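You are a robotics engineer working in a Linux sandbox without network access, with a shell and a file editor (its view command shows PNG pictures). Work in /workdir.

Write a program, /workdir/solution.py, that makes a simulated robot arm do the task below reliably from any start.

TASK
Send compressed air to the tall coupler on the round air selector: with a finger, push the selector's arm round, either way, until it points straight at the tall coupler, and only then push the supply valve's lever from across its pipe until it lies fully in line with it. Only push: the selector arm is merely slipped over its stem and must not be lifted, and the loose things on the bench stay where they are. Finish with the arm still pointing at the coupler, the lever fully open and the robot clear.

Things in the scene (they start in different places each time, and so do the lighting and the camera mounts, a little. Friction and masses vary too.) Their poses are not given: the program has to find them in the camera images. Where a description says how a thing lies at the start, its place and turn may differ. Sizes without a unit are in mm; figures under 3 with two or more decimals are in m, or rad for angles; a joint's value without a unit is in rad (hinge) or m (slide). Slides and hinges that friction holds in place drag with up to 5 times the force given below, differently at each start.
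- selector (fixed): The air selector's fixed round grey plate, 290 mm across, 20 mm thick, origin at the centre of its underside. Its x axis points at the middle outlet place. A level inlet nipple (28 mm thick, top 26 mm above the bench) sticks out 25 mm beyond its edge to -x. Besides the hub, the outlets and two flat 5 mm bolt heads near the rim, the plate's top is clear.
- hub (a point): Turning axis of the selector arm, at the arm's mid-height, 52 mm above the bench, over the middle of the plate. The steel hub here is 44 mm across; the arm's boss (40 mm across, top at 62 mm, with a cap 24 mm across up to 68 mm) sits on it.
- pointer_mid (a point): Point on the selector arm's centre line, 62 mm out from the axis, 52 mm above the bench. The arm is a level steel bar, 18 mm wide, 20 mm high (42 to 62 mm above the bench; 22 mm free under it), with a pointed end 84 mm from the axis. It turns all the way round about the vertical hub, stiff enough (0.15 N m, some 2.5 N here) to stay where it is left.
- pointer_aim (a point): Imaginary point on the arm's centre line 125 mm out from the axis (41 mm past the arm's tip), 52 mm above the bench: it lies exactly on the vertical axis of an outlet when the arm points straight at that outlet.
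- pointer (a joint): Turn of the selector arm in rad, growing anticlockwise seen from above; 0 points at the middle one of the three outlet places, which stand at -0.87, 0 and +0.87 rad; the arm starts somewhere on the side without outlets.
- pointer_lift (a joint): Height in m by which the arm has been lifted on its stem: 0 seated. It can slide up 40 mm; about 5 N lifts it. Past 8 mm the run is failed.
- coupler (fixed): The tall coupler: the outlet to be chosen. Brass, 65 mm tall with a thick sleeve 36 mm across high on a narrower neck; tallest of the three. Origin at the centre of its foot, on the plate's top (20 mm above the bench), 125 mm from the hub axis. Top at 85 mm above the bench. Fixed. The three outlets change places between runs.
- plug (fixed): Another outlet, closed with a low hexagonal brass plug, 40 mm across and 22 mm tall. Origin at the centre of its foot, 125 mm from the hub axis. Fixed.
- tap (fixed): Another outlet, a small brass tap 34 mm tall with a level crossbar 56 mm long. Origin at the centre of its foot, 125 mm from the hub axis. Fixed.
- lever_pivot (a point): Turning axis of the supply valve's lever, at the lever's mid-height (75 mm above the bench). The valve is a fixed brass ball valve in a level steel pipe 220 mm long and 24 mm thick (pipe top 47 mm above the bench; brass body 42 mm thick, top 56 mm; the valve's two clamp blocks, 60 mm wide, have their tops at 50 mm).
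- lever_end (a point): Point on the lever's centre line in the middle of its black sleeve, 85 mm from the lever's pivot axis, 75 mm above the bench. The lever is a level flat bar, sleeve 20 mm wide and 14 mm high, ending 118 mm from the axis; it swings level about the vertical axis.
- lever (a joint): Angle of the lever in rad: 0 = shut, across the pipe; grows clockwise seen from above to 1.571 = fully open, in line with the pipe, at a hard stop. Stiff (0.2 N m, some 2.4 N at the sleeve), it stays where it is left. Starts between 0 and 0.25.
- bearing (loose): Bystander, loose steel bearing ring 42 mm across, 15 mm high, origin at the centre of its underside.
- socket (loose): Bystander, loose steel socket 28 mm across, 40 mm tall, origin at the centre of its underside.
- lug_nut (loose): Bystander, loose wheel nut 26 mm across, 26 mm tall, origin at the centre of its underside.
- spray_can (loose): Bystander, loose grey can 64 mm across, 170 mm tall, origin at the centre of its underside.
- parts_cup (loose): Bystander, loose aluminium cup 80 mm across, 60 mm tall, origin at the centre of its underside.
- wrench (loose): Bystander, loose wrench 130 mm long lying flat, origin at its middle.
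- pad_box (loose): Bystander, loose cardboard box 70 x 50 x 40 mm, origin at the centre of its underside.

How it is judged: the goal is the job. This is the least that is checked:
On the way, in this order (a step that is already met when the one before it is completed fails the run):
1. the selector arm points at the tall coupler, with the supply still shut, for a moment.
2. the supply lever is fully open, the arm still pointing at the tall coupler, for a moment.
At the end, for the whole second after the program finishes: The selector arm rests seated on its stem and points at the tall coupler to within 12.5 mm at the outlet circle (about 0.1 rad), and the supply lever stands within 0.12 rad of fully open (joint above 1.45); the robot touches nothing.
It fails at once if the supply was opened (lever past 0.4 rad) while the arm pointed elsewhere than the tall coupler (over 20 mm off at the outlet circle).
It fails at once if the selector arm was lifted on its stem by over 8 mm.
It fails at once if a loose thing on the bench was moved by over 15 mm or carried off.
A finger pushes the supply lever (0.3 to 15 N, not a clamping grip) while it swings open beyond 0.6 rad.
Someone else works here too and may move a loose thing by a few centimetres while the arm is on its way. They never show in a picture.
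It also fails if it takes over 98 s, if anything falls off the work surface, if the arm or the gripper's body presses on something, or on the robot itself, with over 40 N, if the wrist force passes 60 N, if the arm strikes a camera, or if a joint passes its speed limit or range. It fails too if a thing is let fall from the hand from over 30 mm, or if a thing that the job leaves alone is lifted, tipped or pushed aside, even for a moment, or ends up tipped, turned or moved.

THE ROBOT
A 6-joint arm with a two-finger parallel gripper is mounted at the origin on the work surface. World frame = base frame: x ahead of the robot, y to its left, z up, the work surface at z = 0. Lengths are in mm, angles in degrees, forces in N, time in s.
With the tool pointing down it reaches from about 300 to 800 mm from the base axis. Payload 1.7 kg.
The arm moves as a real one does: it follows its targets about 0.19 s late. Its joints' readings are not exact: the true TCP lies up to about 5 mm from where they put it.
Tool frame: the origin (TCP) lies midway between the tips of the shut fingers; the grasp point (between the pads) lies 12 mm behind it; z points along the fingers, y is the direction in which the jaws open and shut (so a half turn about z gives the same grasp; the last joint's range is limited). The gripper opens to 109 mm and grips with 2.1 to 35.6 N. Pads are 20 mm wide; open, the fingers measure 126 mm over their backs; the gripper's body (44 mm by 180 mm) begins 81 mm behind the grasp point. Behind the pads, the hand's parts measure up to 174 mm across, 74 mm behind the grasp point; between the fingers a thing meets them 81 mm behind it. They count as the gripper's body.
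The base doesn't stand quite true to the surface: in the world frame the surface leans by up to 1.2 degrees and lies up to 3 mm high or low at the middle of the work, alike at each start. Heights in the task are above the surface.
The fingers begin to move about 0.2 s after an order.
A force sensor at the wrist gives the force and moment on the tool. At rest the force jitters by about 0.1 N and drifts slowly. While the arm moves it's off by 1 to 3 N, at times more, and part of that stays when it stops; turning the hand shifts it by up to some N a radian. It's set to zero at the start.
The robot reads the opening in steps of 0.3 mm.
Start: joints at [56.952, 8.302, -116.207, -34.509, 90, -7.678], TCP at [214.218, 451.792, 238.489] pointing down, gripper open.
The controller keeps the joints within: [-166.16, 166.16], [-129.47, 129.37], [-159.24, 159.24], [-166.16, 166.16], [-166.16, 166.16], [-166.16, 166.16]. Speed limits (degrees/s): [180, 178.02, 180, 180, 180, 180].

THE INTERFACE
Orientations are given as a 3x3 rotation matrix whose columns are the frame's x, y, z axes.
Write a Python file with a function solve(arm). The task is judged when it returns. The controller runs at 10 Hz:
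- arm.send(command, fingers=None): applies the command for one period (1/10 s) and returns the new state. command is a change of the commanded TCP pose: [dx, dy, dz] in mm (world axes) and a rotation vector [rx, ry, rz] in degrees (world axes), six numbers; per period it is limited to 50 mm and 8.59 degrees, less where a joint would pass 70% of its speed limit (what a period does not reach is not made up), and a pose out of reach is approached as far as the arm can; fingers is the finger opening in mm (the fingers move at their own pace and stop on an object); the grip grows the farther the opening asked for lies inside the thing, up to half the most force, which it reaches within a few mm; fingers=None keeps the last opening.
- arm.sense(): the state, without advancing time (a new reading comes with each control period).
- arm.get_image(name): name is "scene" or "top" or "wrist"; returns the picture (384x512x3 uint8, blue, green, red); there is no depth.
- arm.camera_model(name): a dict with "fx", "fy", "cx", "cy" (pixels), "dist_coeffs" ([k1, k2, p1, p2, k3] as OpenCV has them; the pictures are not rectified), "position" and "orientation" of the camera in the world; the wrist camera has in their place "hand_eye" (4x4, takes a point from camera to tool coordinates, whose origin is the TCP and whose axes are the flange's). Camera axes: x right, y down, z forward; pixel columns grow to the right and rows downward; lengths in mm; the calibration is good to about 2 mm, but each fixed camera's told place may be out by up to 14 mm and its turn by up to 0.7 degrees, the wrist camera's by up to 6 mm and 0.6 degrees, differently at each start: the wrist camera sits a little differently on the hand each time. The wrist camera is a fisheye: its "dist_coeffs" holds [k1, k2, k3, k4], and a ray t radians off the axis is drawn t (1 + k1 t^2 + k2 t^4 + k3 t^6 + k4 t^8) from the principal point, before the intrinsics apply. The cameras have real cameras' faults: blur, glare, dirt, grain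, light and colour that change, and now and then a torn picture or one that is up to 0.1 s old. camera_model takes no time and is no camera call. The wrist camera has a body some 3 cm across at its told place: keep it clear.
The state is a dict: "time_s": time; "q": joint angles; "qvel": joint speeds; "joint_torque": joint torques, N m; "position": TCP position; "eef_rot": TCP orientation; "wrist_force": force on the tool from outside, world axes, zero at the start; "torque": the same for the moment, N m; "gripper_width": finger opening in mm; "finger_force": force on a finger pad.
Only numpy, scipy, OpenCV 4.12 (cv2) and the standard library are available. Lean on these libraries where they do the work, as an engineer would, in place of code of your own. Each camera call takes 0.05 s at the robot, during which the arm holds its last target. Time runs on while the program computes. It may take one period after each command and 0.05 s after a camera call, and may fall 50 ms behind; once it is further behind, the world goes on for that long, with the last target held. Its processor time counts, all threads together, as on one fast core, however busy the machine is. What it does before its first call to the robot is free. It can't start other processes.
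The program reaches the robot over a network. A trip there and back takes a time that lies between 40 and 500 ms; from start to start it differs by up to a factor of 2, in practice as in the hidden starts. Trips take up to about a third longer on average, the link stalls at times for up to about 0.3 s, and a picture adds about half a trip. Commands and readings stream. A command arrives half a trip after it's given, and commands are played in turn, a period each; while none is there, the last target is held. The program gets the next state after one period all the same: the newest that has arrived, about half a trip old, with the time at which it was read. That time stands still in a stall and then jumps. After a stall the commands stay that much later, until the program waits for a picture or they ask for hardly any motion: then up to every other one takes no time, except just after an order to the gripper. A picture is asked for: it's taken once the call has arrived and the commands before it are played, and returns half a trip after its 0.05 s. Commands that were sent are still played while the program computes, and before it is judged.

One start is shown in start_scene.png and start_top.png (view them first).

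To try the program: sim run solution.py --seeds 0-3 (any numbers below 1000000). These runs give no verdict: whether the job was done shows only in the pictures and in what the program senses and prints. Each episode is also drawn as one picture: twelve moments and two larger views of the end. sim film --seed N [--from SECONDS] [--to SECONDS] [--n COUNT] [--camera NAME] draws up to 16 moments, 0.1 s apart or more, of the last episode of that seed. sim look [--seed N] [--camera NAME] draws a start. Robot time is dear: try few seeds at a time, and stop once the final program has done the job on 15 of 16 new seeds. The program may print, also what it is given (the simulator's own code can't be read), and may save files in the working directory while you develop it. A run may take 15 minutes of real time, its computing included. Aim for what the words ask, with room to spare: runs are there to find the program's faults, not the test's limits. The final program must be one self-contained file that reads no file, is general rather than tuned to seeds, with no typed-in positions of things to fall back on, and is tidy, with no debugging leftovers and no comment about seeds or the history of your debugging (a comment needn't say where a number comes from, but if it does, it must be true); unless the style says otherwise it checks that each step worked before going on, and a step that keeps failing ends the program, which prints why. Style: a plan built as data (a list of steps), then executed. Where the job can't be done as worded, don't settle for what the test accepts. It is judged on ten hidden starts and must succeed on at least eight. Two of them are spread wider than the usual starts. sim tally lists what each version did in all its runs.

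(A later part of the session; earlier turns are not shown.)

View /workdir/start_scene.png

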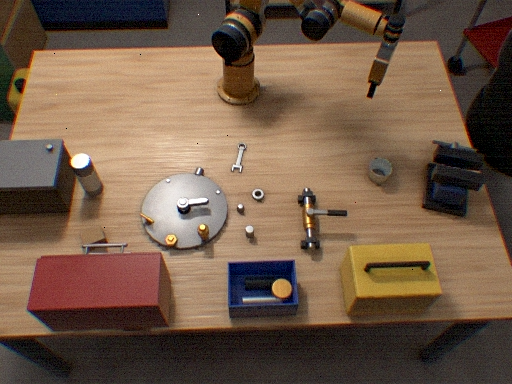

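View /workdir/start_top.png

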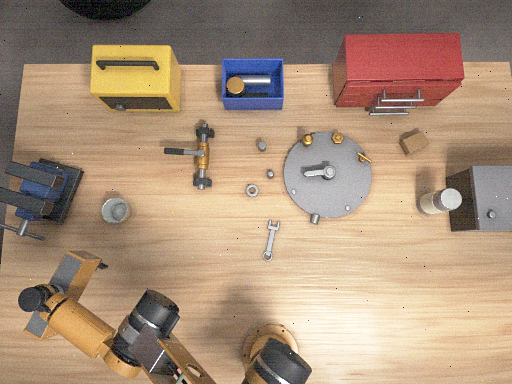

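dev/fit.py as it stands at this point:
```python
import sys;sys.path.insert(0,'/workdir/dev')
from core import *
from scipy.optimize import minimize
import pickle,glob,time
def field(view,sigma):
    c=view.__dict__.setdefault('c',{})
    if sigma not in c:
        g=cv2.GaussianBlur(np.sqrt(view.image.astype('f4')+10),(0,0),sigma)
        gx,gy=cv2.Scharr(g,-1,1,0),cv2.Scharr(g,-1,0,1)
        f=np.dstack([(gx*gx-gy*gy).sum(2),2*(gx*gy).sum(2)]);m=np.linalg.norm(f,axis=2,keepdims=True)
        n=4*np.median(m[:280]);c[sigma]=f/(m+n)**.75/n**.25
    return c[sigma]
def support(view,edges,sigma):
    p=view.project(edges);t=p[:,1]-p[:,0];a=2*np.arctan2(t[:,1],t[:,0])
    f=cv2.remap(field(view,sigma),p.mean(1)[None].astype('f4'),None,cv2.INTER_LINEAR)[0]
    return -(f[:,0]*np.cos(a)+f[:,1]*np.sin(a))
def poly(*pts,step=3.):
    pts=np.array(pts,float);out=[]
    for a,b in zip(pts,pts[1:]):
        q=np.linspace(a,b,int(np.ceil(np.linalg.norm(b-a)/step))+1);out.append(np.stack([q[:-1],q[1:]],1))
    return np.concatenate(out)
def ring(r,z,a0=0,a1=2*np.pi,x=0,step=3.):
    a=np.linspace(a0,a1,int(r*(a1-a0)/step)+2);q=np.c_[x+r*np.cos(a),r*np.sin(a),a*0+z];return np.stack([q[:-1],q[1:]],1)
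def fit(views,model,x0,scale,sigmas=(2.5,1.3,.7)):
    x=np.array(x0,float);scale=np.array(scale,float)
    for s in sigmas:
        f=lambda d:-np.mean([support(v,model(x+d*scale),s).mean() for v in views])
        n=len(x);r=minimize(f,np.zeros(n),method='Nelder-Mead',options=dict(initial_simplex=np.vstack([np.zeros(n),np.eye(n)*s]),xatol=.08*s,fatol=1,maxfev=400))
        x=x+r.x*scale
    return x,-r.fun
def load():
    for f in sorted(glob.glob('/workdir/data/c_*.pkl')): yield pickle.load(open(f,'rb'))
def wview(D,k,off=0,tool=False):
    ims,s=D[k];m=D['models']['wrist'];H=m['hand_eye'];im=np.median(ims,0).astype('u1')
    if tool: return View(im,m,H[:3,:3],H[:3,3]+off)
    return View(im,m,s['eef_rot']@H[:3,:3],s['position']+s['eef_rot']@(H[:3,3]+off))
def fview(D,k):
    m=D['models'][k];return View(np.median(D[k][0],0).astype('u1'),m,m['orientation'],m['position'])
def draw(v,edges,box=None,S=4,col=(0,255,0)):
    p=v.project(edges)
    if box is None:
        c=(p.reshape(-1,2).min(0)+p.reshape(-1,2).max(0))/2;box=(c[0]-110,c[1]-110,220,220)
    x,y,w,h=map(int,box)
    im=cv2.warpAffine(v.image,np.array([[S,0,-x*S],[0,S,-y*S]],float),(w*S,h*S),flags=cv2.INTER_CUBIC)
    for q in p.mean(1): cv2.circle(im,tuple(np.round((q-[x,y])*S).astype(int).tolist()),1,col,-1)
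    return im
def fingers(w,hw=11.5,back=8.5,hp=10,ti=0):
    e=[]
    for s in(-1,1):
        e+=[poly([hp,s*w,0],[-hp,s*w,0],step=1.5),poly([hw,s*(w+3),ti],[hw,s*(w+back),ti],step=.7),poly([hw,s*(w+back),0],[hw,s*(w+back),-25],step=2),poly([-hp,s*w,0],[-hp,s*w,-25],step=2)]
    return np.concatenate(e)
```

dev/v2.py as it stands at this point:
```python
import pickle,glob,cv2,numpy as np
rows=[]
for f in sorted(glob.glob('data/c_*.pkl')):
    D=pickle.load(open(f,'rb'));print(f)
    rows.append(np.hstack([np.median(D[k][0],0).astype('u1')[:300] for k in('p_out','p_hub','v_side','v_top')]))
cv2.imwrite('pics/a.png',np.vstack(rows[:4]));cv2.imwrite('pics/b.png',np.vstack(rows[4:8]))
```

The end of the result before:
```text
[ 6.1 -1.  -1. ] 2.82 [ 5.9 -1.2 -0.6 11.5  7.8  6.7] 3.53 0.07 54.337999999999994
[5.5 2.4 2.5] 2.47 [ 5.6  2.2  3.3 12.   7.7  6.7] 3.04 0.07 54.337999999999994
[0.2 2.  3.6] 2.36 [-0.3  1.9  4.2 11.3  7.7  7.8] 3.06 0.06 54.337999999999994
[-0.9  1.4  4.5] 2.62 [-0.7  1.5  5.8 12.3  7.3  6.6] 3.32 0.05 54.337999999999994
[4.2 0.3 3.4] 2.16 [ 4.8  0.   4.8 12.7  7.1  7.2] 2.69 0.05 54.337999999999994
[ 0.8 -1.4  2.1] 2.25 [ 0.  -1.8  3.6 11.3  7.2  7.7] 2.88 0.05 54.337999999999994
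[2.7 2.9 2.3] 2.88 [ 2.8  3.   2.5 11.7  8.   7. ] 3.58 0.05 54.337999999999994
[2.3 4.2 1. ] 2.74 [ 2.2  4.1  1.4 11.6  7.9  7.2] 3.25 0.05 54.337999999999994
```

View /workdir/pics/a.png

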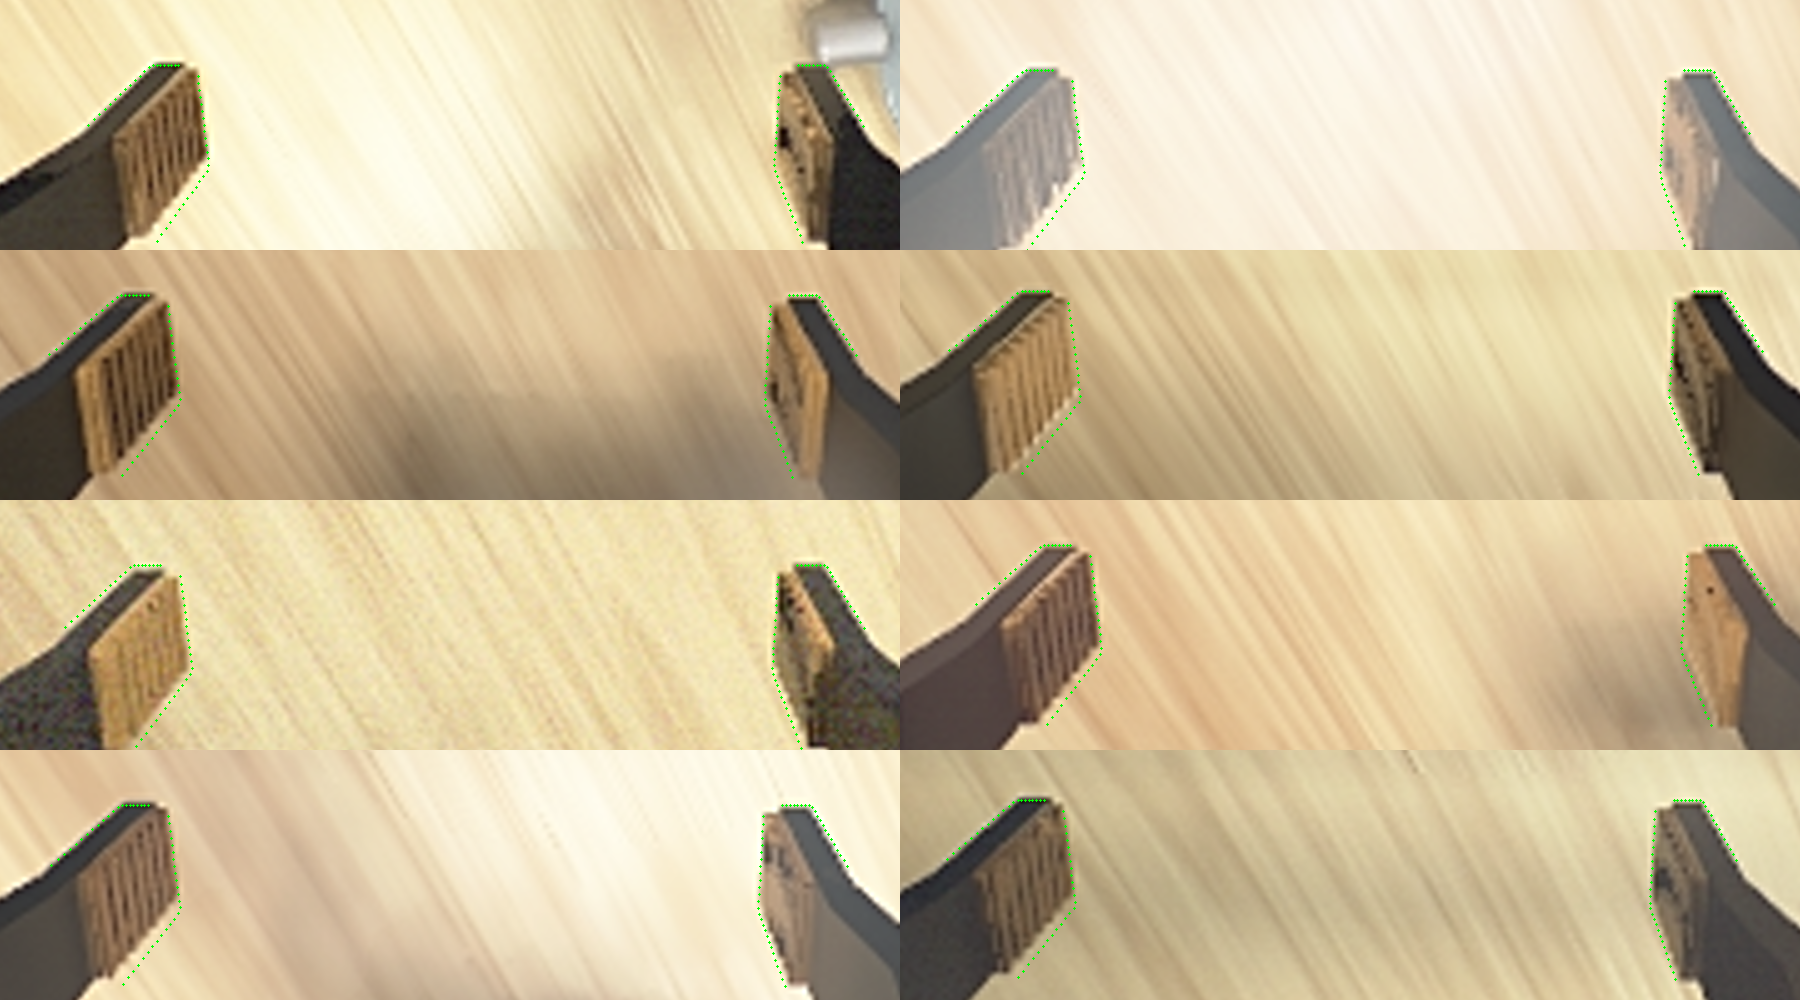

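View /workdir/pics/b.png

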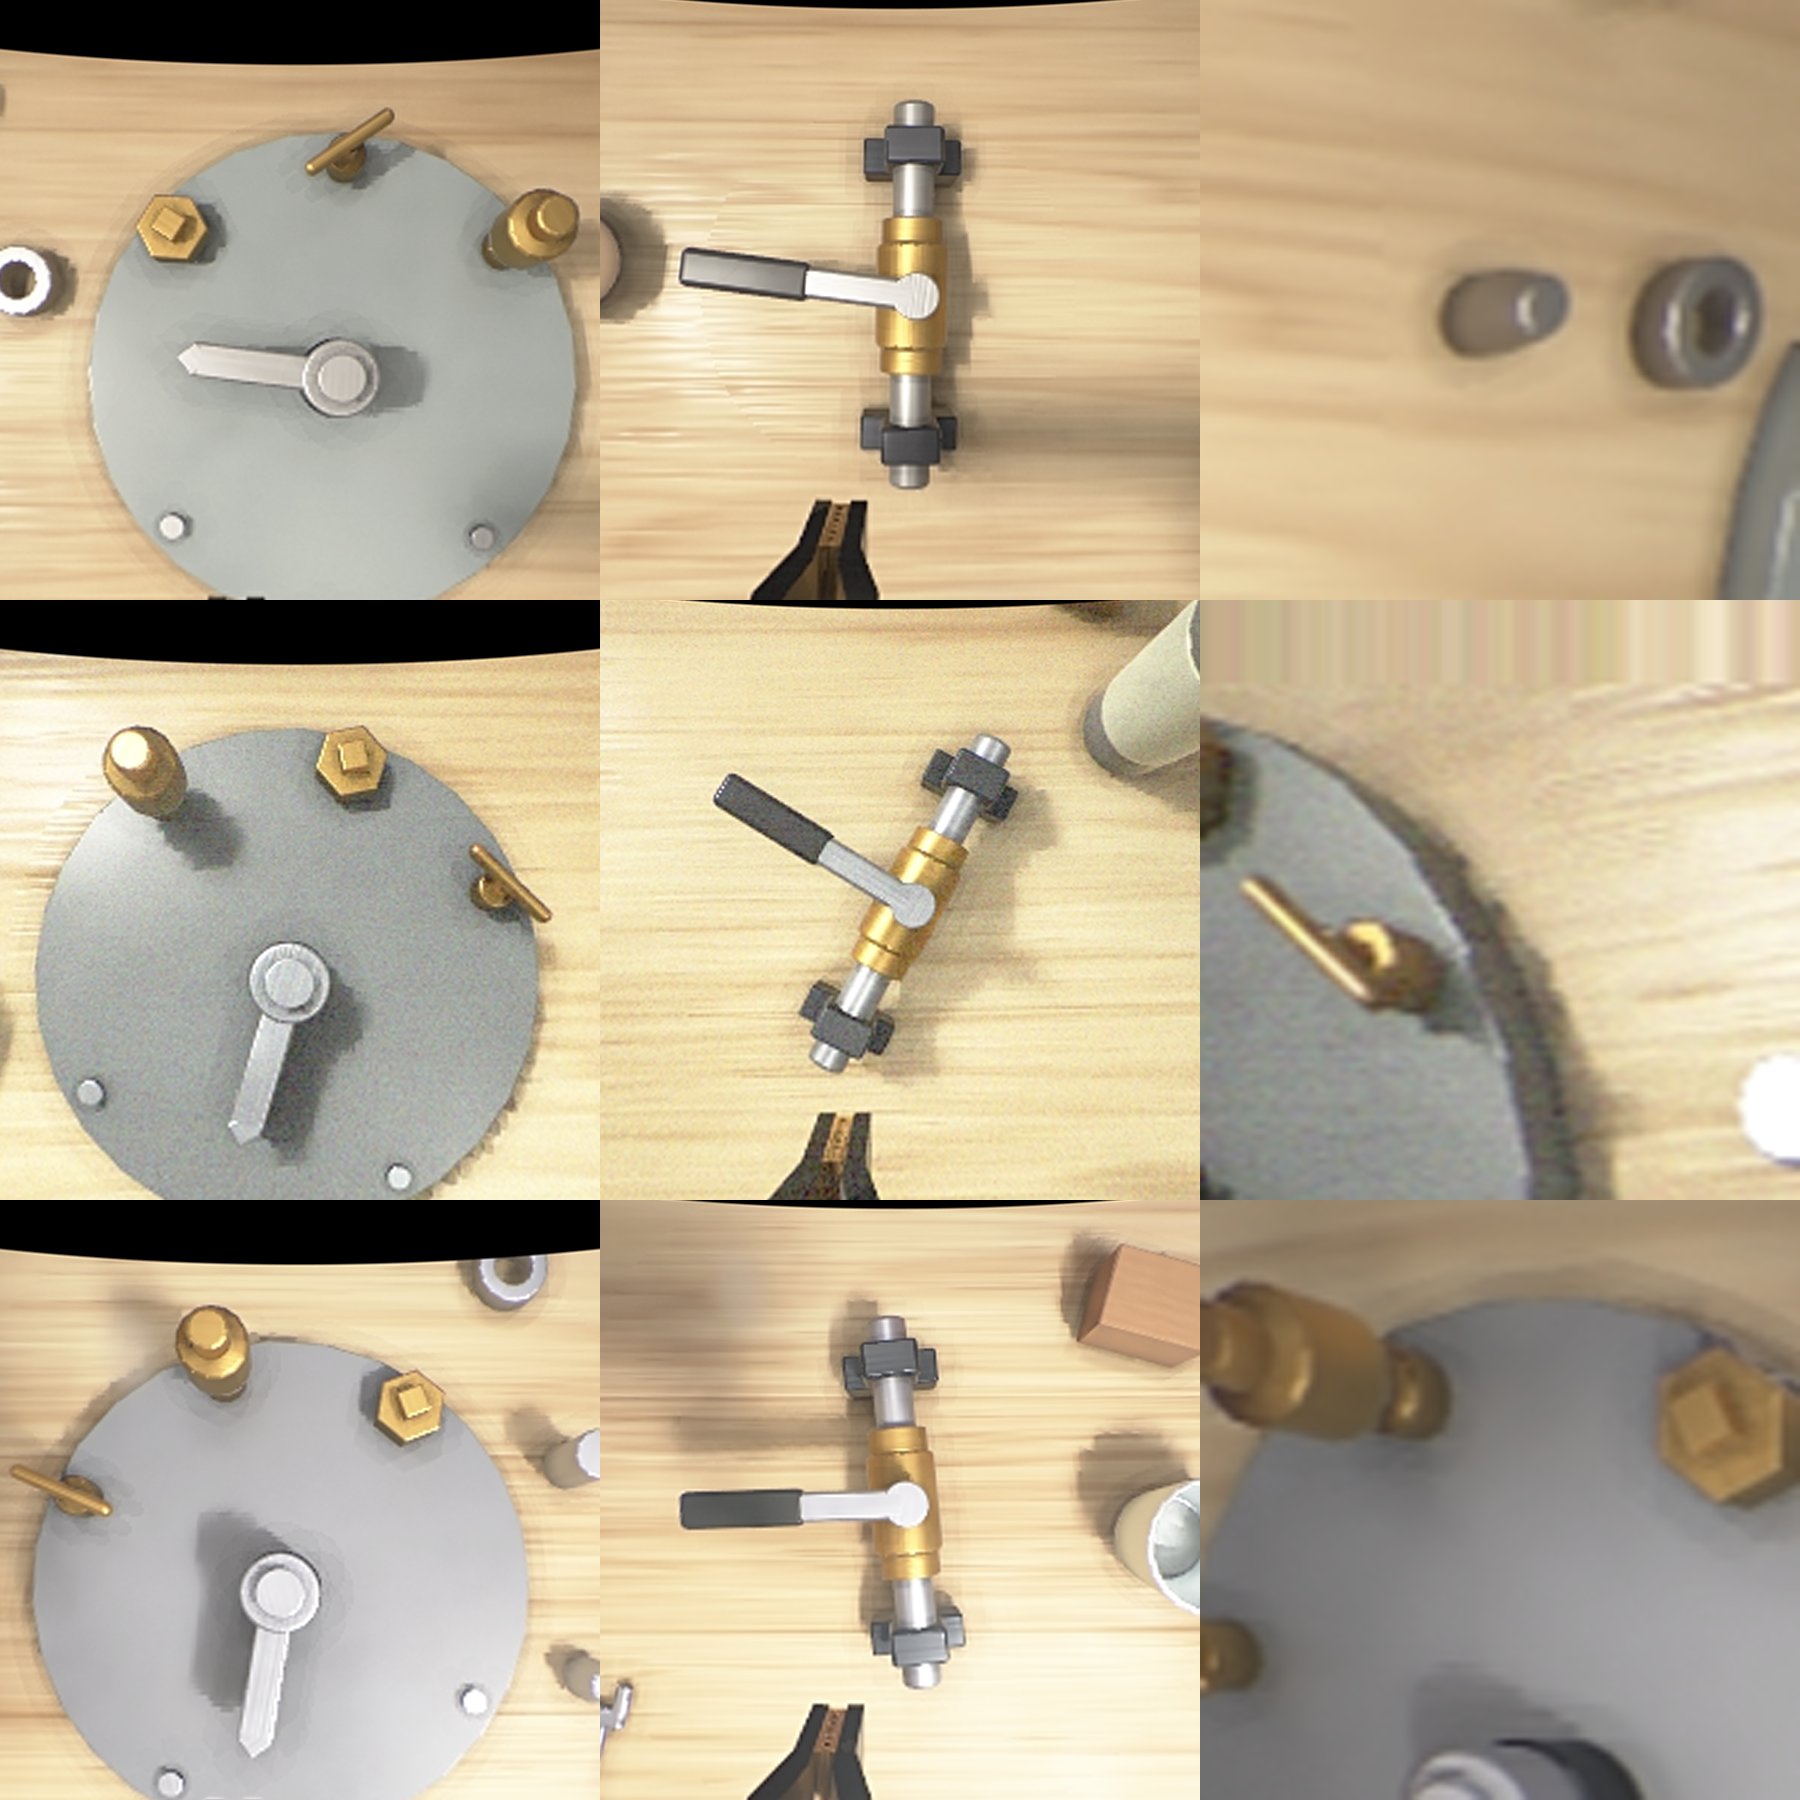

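```bash
cd /workdir; cat > solution.py <<'E'
"""Turn the air selector's arm to the tall coupler, then open the supply valve.

The fixed cameras give the rough places of the selector and the valve. The wrist
camera, calibrated against the fingertips, gives their exact poses by fitting
outlines of the parts to the edges in its pictures. Both handles are pushed round
with the shut fingers, and each push is checked by another look.

Lengths are in mm and angles in rad; a "heading" is an angle about world z.
"""
from dataclasses import dataclass
from itertools import permutations

import cv2
import numpy as np
from scipy.optimize import minimize
from scipy.spatial.transform import Rotation

UP = np.array([0.0, 0.0, 1.0])

# The parts; heights are above the bench.
PLATE_RADIUS, PLATE_TOP = 145.0, 20.0
OUTLET_RADIUS, OUTLET_PLACES = 125.0, (-0.87, 0.0, 0.87)
LEVER_TRAVEL = np.pi / 2
FINGER_HALF_WIDTH, FINGER_THICKNESS = 10.0, 8.7

# What counts as done.
AIM_TOLERANCE = 4.0        # mm beside the coupler's axis
OPEN_TOLERANCE = 0.05      # rad short of in line with the pipe

# Motion.
PERIOD = 0.1
TRAVEL_HEIGHT = 210.0      # fingertips above the tallest loose thing
LOOK_HEIGHT = 160.0
TRAVEL_SPEED, TURN_SPEED = 300.0, np.radians(70)
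PUSH_SPEED, CREEP_SPEED = 45.0, 4.0
STANDOFF = 14.0            # gap to a handle while going down beside it
WRIST_RANGE = np.radians(158)
BUMP_FORCE, JAM_FORCE, STOP_FORCE = 8.0, 25.0, 2.5
LAST_START_TIME = 82.0     # no step is begun later than this


class StepFailed(Exception):
    """A step did not have the effect it should have had."""


def require(condition, reason):
    if not condition:
        raise StepFailed(reason)


# ------------------------------------------------------------------ geometry

def along(heading):
    return np.array([np.cos(heading), np.sin(heading), 0.0])


def turn(heading):
    c, s = np.cos(heading), np.sin(heading)
    return np.array([[c, -s, 0.0], [s, c, 0.0], [0.0, 0.0, 1.0]])


def wrap(angle, centre=0.0):
    """The equal angle within half a turn of centre."""
    return centre + (angle - centre + np.pi) % (2 * np.pi) - np.pi


def heading_of(vector):
    return np.arctan2(vector[1], vector[0])


def pointing_down(heading):
    """Hand orientation with the fingers down and the camera's side towards heading."""
    return turn(heading) @ np.diag([1.0, -1.0, -1.0])


# ------------------------------------------------------------------ outlines
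# An outline is an array of short edges, shape (n, 2, 3).

def line(*corners, step=3.0):
    corners = np.array(corners, float)
    runs = [np.linspace(a, b, int(np.ceil(np.linalg.norm(b - a) / step)) + 1)
            for a, b in zip(corners, corners[1:])]
    return np.concatenate([np.stack([run[:-1], run[1:]], 1) for run in runs])


def arc(radius, height, start=0.0, end=2 * np.pi, step=3.0):
    angles = np.linspace(start, end, int(radius * (end - start) / step) + 2)
    return line(*(radius * along(a) + height * UP for a in angles), step=2 * step)


def join(*outlines):
    return np.concatenate(outlines)


def mirrored(outline, axis=1):
    """The outline together with its mirror image along an axis."""
    return join(outline, outline * np.where(np.arange(3) == axis, -1, 1))


def placed(outline, origin, heading=0.0):
    return outline @ turn(heading).T + origin


RIM = arc(PLATE_RADIUS, PLATE_TOP, step=6.0)
BOLTS = mirrored(placed(arc(7.5, 25), 128 * along(2.36)))
BOSS = join(arc(20, 62, 0.5, 2 * np.pi - 0.5), arc(12, 68))
BAR = mirrored(line((20, 9, 62), (75, 9, 62), (84, 0, 62), step=2.0))
POINTER = join(BOSS, BAR)
COUPLER = join(arc(11, 85), arc(18, 72))
HEXAGON = line(*(20 * along(a) + 35 * UP for a in np.arange(7) * np.pi / 3))
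CROSSBAR = mirrored(line((-26, 3.5, 51), (26, 3.5, 51)))
OUTLET_SHAPES = {  # each outlet in every turn that looks different
    "coupler": COUPLER[None],
    "plug": np.array([placed(HEXAGON, 0, a) for a in np.arange(4) * np.pi / 12]),
    "tap": np.array([placed(CROSSBAR, 0, a) for a in np.arange(18) * np.pi / 18]),
}
LEVER = join(mirrored(line((10, 8, 79), (55, 8, 79))), arc(11.5, 81, 0.9, 2 * np.pi - 0.9),
             mirrored(line((55, 0, 81), (55, 10, 81), (118, 10, 81), (118, 0, 81))))
PIPE = mirrored(mirrored(join(
    line((14, 21, 35), (30, 21, 35)), line((31, 17.5, 35), (45, 17.5, 35)),
    line((48, 12, 35), (72, 12, 35)), line((74, 30, 22), (96, 30, 22)),
    line((74, 0, 50), (74, 16.5, 50), (96, 16.5, 50), (96, 0, 50)))), axis=0)


def fingertip_outline(opening):
    """The open fingertips as the wrist camera sees them, in the tool frame."""
    pad, back = opening / 2 + 0.5, opening / 2 + 8.2
    return mirrored(join(
        line((8.5, pad, 0), (-8.5, pad, 0), (-8.5, pad, -25), step=1.5),
        line((10, pad + 2.5, 0), (10, back, 0), step=0.7),
        line((10, back, 0), (10, back, -25), step=1.5)))


# -------------------------------------------------------------------- vision

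class View:
    """A picture together with the pose of the camera that took it."""

    def __init__(self, image, model, rotation, position):
        self.image, self.rotation, self.position = image, rotation, position
        self.fisheye = "hand_eye" in model
        self.matrix = np.array([[model["fx"], 0, model["cx"]],
                                [0, model["fy"], model["cy"]], [0, 0, 1.0]])
        self.distortion = np.asarray(model["dist_coeffs"], float)
        self.edge_fields = {}

    def project(self, points):
        local = ((points - self.position) @ self.rotation).reshape(-1, 1, 3)
        if self.fisheye:
            pixels = cv2.fisheye.distortPoints(local[..., :2] / local[..., 2:],
                                               self.matrix, self.distortion)
        else:
            pixels = cv2.projectPoints(local, np.zeros(3), np.zeros(3),
                                       self.matrix, self.distortion)[0]
        return pixels.reshape(points.shape[:-1] + (2,)).astype(np.float32)

    def plan(self, grid):
        """The picture's log colours at a grid of world points."""
        smooth = cv2.GaussianBlur(self.image, (0, 0), 0.6).astype(np.float32)
        return cv2.remap(np.log(smooth + 12), self.project(grid), None, cv2.INTER_LINEAR,
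                         borderMode=cv2.BORDER_REPLICATE)

    def edge_field(self, blur):
        """Colour gradients as doubled-angle vectors, so that an edge's sign does not matter.

        Their length is compressed, so that no single bright edge outweighs the rest.
        """
        if blur not in self.edge_fields:
            smooth = cv2.GaussianBlur(np.sqrt(self.image.astype(np.float32) + 10), (0, 0), blur)
            gx, gy = cv2.Scharr(smooth, -1, 1, 0), cv2.Scharr(smooth, -1, 0, 1)
            field = np.dstack([(gx * gx - gy * gy).sum(2), 2 * (gx * gy).sum(2)])
            power = np.linalg.norm(field, axis=2, keepdims=True)
            noise = 4 * np.median(power) + 1e-3
            self.edge_fields[blur] = field / ((power + noise) ** 0.75 * noise ** 0.25)
        return self.edge_fields[blur]

    def support(self, outlines, blur):
        """How well the picture's edges bear out each outline of an array (..., n, 2, 3)."""
        ends = self.project(outlines.reshape((-1,) + outlines.shape[-3:]))
        run = ends[:, :, 1] - ends[:, :, 0]
        doubled = 2 * np.arctan2(run[..., 1], run[..., 0])
        field = cv2.remap(self.edge_field(blur), ends.mean(2), None, cv2.INTER_LINEAR)
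        match = -field[..., 0] * np.cos(doubled) - field[..., 1] * np.sin(doubled)
        return match.mean(1).reshape(outlines.shape[:-3])


def support(views, outlines, blur):
    return np.mean([view.support(outlines, blur) for view in views], axis=0)


def best_guess(views, outline_of, guesses, blur):
    """Of many parameter sets, the one whose outline the pictures bear out best."""
    scores = support(views, np.array([outline_of(guess) for guess in guesses]), blur)
    return guesses[np.argmax(scores)]


def refine(views, outline_of, start, scale, blurs=(1.3, 0.7)):
    """Climb from start to the best-fitting parameters; returns them and their support.

    scale is the change of each parameter that moves the outline by about a pixel.
    """
    best, count = np.array(start, float), len(start)
    for blur in blurs:
        result = minimize(
            lambda step: -support(views, outline_of(best + step * scale), blur),
            np.zeros(count), method="Nelder-Mead",
            options={"initial_simplex": np.vstack([np.zeros(count), blur * np.eye(count)]),
                     "xatol": 0.05 * blur, "fatol": np.inf, "maxfev": 400})
        best = best + result.x * scale
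    return best, -result.fun


def offsets(reach, step):
    """A level square grid of shifts."""
    ticks = np.arange(-reach, reach + step / 2, step)
    return np.array([(x, y, 0.0) for x in ticks for y in ticks])


def camera_shift(view, opening):
    """How far the wrist camera sits from its told place; view is in the tool frame."""
    tips = fingertip_outline(opening)
    start = best_guess([view], lambda shift: tips - shift, offsets(10, 1.25), 1.3)
    shift, score = refine([view], lambda shift: tips - shift, start, (1, 1, 2))
    require(score > 0.8 and np.linalg.norm(shift) < 12, "the fingertips are not seen where they belong")
    return shift


CELL = 4.0


def level_grid(low, high, height):
    x, y = np.meshgrid(np.arange(low[0], high[0], CELL), np.arange(low[1], high[1], CELL), indexing="ij")
    return np.dstack([x, y, np.full_like(x, height)])


def search_plate(view, low, high):
    """Score and rough centre of the plate: the best ring of its size in a plan view."""
    grid = level_grid(low, high, PLATE_TOP)
    plan = view.plan(grid)
    field = ((cv2.Sobel(plan, -1, 0, 1) + 1j * cv2.Sobel(plan, -1, 1, 0)) ** 2).sum(2)
    field /= abs(field) + 6 * np.median(abs(field)) + 1e-6
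    ticks = np.arange(-40, 41) * CELL
    spot = ticks[:, None] + 1j * ticks
    ring = np.exp(-0.5 * ((abs(spot) - PLATE_RADIUS) / 3) ** 2)
    kernel = ring / ring.sum() * np.exp(2j * np.angle(spot))
    score = (cv2.filter2D(field.real, -1, kernel.real, borderType=cv2.BORDER_CONSTANT)
             + cv2.filter2D(field.imag, -1, kernel.imag, borderType=cv2.BORDER_CONSTANT))
    return score.max(), grid.reshape(-1, 3)[score.argmax()] * (1, 1, 0)


def valve_template(heading):
    """Brightness and warmth of colour of the nearly shut valve against the bench, from above."""
    ticks = np.arange(-68, 69) * CELL / 2
    pipe = (ticks[:, None] + 1j * ticks) * np.exp(-1j * heading)
    lever = pipe * np.exp(-1j * (LEVER_TRAVEL - 0.12))
    length, width = abs(pipe.real), abs(pipe.imag)
    template = np.zeros(pipe.shape + (2,), np.float32)
    template[(length < 110) & (width < 12)] = -0.3, -0.5
    template[(abs(length - 88) < 12) & (width < 30)] = -1.0, -0.5
    template[(length < 45) & (width < 20)] = -0.35, 0.7
    template[(abs(lever.real - 22) < 34) & (abs(lever.imag) < 10)] = 0.0, -0.5
    template[(abs(lever.real - 86) < 32) & (abs(lever.imag) < 10)] = -1.1, -0.5
    return cv2.GaussianBlur(template, (0, 0), 2)[::2, ::2].copy()


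VALVE_TEMPLATES = [(a, valve_template(a)) for a in np.radians(np.arange(-180, 180, 8))]


def search_valve(view, low, high):
    """Score, rough pivot and rough pipe heading (towards the open lever) of the valve."""
    grid = level_grid(low, high, 55.0)
    plan = view.plan(grid)
    looks = np.dstack([plan.mean(2), plan[..., 2] - plan[..., 0]])
    looks -= cv2.GaussianBlur(looks, (0, 0), 20)
    found = []
    for heading, template in VALVE_TEMPLATES:
        match = cv2.matchTemplate(looks, template, cv2.TM_CCOEFF_NORMED)
        _, score, _, (column, row) = cv2.minMaxLoc(match)
        half = len(template) // 2
        found.append((score, grid[row + half, column + half] * (1, 1, 0), heading))
    return max(found, key=lambda candidate: candidate[0])


def fit_hub(views, rough):
    """The point of the bench under the selector's hub."""
    _, start = search_plate(views[-1], rough - 220, rough + 220)
    hub, score = refine(views, lambda p: RIM + p, start, (1.5, 1.5, 3), (2.5, 1.3, 0.7))
    require(score > 0.4, "the selector's plate is not seen clearly")
    return hub


def find_coupler(views, hub):
    """Heading of the tall coupler from the hub, from the best-fitting order of the three outlets."""
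    headings = np.radians(np.arange(360))
    places = hub + OUTLET_RADIUS * np.array([along(a) for a in headings])
    scores = {name: support(views, shapes + places[:, None, None, None], 1.3).max(1)
              for name, shapes in OUTLET_SHAPES.items()}
    bolts = support(views, np.array([placed(BOLTS, hub, a) for a in headings]), 1.3)
    ranking = []
    for order in permutations(scores):
        total = bolts + sum(np.roll(scores[name], -round(np.degrees(place)))
                            for name, place in zip(order, OUTLET_PLACES))
        ranking.append((total.max(), headings[total.argmax()] + OUTLET_PLACES[order.index("coupler")]))
    best, heading = max(ranking)
    rival = max(total for total, other in ranking if abs(wrap(other - heading)) > 0.3)
    require(best > 1.1 * rival, "the tall coupler cannot be told from the other outlets")
    return heading


def fit_aim(view, hub, coupler_heading):
    """Hub, the arm's heading and the coupler's heading, all from one picture taken above them."""
    def pointer_at(p):
        return placed(POINTER, (p[0], p[1], hub[2]), p[2])

    def coupler_at(p):
        return COUPLER + (p[0], p[1], hub[2])

    centre = best_guess([view], lambda p: BOSS + p, hub + offsets(6, 1), 0.7)
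    start = best_guess([view], pointer_at, [(*centre[:2], a) for a in np.radians(np.arange(360))], 0.7)
    pointer, pointer_score = refine([view], pointer_at, start, (1, 1, 0.02), (0.7,))
    require(pointer_score > 0.4, "the selector's arm is not seen clearly")
    centre = np.append(pointer[:2], hub[2])
    expected = centre + OUTLET_RADIUS * along(coupler_heading)
    start = best_guess([view], coupler_at, (expected + offsets(6, 1))[:, :2], 0.7)
    coupler, coupler_score = refine([view], coupler_at, start, (1, 1), (0.7,))
    require(coupler_score > 0.4, "the tall coupler is not seen clearly")
    return centre, pointer[2], heading_of(coupler - pointer[:2])


def fit_valve(views, rough):
    """The point of the bench under the pivot, the open lever's heading and the lever's heading."""
    def valve_at(p):
        return join(placed(PIPE, p[:3], p[3]), placed(LEVER, p[:3], p[4]))

    _, pivot, heading = search_valve(views[-1], rough - 200, rough + 200)
    pipe = best_guess(views, lambda p: placed(PIPE, p[:3], p[3]),
                      [(*(pivot + shift), heading + a) for shift in offsets(8, 2)
                       for a in np.arange(-0.16, 0.17, 0.04)], 1.3)
    start = best_guess(views, valve_at,
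                       [(*pipe[:2], z, pipe[3], pipe[3] + LEVER_TRAVEL - a)
                        for z in np.arange(-12, 13, 3) for a in np.arange(-0.1, 0.4, 0.02)], 1.3)
    valve, score = refine(views, valve_at, start, (1.3, 1.3, 3, 0.015, 0.015))
    require(score > 0.6, "the valve is not seen clearly")
    return valve[:3], valve[3], valve[4]


def fit_lever(view, pivot, open_heading):
    """The lever's heading, wherever in its travel it stands."""
    def lever_at(p):
        return placed(LEVER, (p[0], p[1], pivot[2]), p[2])

    guesses = [(*(pivot + shift)[:2], open_heading + a) for shift in offsets(2, 2)
               for a in np.arange(-0.1, LEVER_TRAVEL + 0.1, 0.015)]
    lever, score = refine([view], lever_at, best_guess([view], lever_at, guesses, 0.7), (1, 1, 0.01), (0.7,))
    require(score > 0.6, "the lever is not seen clearly")
    return lever[2]
E
cat > dev/t3.py <<'E'
import sys;sys.path.insert(0,'/workdir');sys.path.insert(0,'/workdir/dev')
import solution as S,pickle,glob,time,numpy as np,cv2
from fit import draw,load
oldr=S.refine
sc=[]
def rr(*a,**k):
    r=oldr(*a,**k);sc.append(round(float(r[1]),2));return r
S.refine=rr
def req(c,r):
    if not c: print('FAIL',r)
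    f=sys._getframe(1).f_locals
    if 'rival' in f: sc.append(('id',round(float(f['best']),2),round(float(f['rival']),2)))
S.require=req
def wview(D,k,off=0,tool=False):
    ims,s=D[k];m=D['models']['wrist'];H=m['hand_eye'];im=np.median(ims,0).astype('u1')
    if tool: return S.View(im,m,H[:3,:3],H[:3,3]+off)
    return S.View(im,m,s['eef_rot']@H[:3,:3],s['position']+s['eef_rot']@(H[:3,3]+off))
A=[];B=[]
for D in load():
    sc.clear();t=time.process_time();hub,piv,yaw=D['coarse']
    off=S.camera_shift(wview(D,'wrist',tool=True),D['wrist'][1]['gripper_width'])
    V=[wview(D,k,off) for k in('p_out','p_hub')]
    h=S.fit_hub(V,hub);c=S.find_coupler(V,h);h2,a,c2=S.fit_aim(V[1],h,c);t1=time.process_time()-t
    W=[wview(D,k,off) for k in('v_side','v_top')]
    p,o,l=S.fit_valve(W,piv);l2=S.fit_lever(W[1],p,o);t=time.process_time()-t
    print(off.round(1),h.round(1),(h2-h).round(1),round(a,3),round(S.wrap(c),3),round(c2,3),'|',p.round(1),round(o,3),round(o+np.pi/2-l,3),round(l2-l,3),f'{t1:.1f} {t:.1f}s',sc)
    _,a3,c3=S.fit_aim(V[0],h,c);print('    other view',round(S.wrap(a3-a),3),round(c3-c2,3),[ (S.fit_hub([v],hub)-h).round(1) for v in V],[(S.fit_valve([v],piv)[0]-p).round(1) for v in W])
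    E=S.join(S.RIM+h,S.placed(S.POINTER,h2,a),S.COUPLER+h2+125*S.along(c2))
    A.append(draw(V[1],E,S=2)); B.append(draw(W[1],S.join(S.placed(S.PIPE,p,o),S.placed(S.LEVER,p,l)),S=2))
cv2.imwrite('pics/a.png',np.vstack([np.hstack(x) for x in(A[:4],A[4:],B[:4],B[4:])]))
E
python3 dev/t3.py
```

View /workdir/pics/a.png

```text
[ 4.9 -0.9 -1.9] [450.8 281.5  -2.7] [-1.6 -0.9  0. ] 3.038 0.573 0.581 | [ 583.  -270.8   -7.7] -0.492 0.116 -0.009 0.3 0.6s [3.8, 1.28, ('id', 5.79, 3.85), 2.39, 2.4, 2.03, 3.01]
    other view 0.005 0.004 [array([ 3.1, -0.1,  1.5]), array([1. , 0.4, 1. ])] [array([ 0.1, -0.8, -0.3]), array([ 0.1,  0.7, -3. ])]
[4.4 2.5 1.8] [494.6 272.   -2. ] [-0.9 -2.7  0. ] 4.381 0.454 0.465 | [ 474.2 -319.6  -12.2] -0.68 0.239 0.0 0.3 0.6s [3.28, 1.41, ('id', 5.28, 3.62), 2.33, 1.48, 1.67, 2.43]
    other view 0.039 0.001 [array([4.4, 1.3, 3.4]), array([ 0.7,  0.1, -0.1])] [array([-0.7, -1. , -0.5]), array([ 0.5,  0.4, -1.6])]
[-0.8  2.1  2.3] [ 497.4 -231.5   -6.1] [-4.   1.2  0. ] 1.444 -0.905 -0.91 | [467.3 290.7  -1.4] -0.015 0.108 -0.01 0.3 0.7s [3.48, 1.19, ('id', 4.47, 3.66), 2.29, 2.39, 2.24, 3.26]
    other view -0.116 0.01 [array([ 1. , -0.4,  2.9]), array([-1.5,  2.4, -4.6])] [array([-0.6, -1. , -1.3]), array([ 0.9,  0.4, -0.3])]
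[-2.2  1.6  4.1] [ 506.5 -281.6   -6. ] [-1.1 -5.6  0. ] 4.505 -0.07 -0.041 | [501.  295.1  -2.5] -0.134 0.214 -0.0 0.3 0.6s [3.71, 1.45, ('id', 4.08, 2.41), 2.47, 2.1, 2.34, 2.87]
    other view 0.039 -0.012 [array([0. , 0.3, 0.5]), array([-2.4, -0.3, -1.7])] [array([-0.2, -0.9, -1.2]), array([0.1, 0.2, 0. ])]
[3.5 0.2 3.2] [514.2 287.   -1.9] [-2.1 -1.7  0. ] 2.845 0.591 0.598 | [ 396.3 -346.5  -12.6] -0.484 0.064 -0.007 0.3 0.6s [2.67, 1.08, ('id', 4.63, 2.84), 2.19, 1.78, 1.63, 2.36]
    other view -0.039 0.012 [array([-0.6, -1.6, -0.4]), array([-2. , -1.3,  3.4])] [array([ 0.5, -0.8, -1. ]), array([-0.6,  0.4, -2.1])]
[-0.3 -1.7  1.4] [ 508.6 -148.    -9. ] [-1.8 -1.5  0. ] 4.737 -0.07 -0.065 | [ 5.921e+02  2.395e+02 -2.000e-01] 0.462 0.232 -0.013 0.3 0.6s [3.23, 1.38, ('id', 5.6, 3.56), 2.39, 2.86, 1.96, 2.61]
    other view 0.012 -0.0 [array([ 4.2, -1.8,  1.5]), array([0.1, 0.1, 0.2])] [array([ 0.2, -0.9, -0.8]), array([-0.4,  0.6, -1.6])]
[1.5 3.2 1.5] [513.9 148.2  -4.5] [-1.2 -1.2  0. ] 2.976 0.262 0.26 | [ 525.8 -282.5   -9.5] 0.104 0.069 -0.007 0.3 0.6s [3.98, 1.42, ('id', 5.39, 2.85), 3.28, 2.76, 2.26, 3.34]
    other view 0.061 0.001 [array([11.6, 10.3, -7.2]), array([ 0.4, -0.1,  0.3])] [array([ 0.5, 11.7, -6.2]), array([ 0.4,  0.6, -2.5])]
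[1.1 4.2 0.2] [ 545.  -126.3   -5.9] [-3.9 -4.5  0. ] 3.55 0.364 0.399 | [554.3 355.8   0.6] 0.181 0.101 -0.018 0.3 0.6s [3.48, 1.26, ('id', 4.64, 3.5), 2.52, 2.73, 1.89, 2.43]
    other view -0.0 0.001 [array([1.7, 1.2, 1. ]), array([-0.9, -0.7,  0.2])] [array([-0.5, -0.6, -0.8]), array([ 0.3,  0.3, -0.5])]
```

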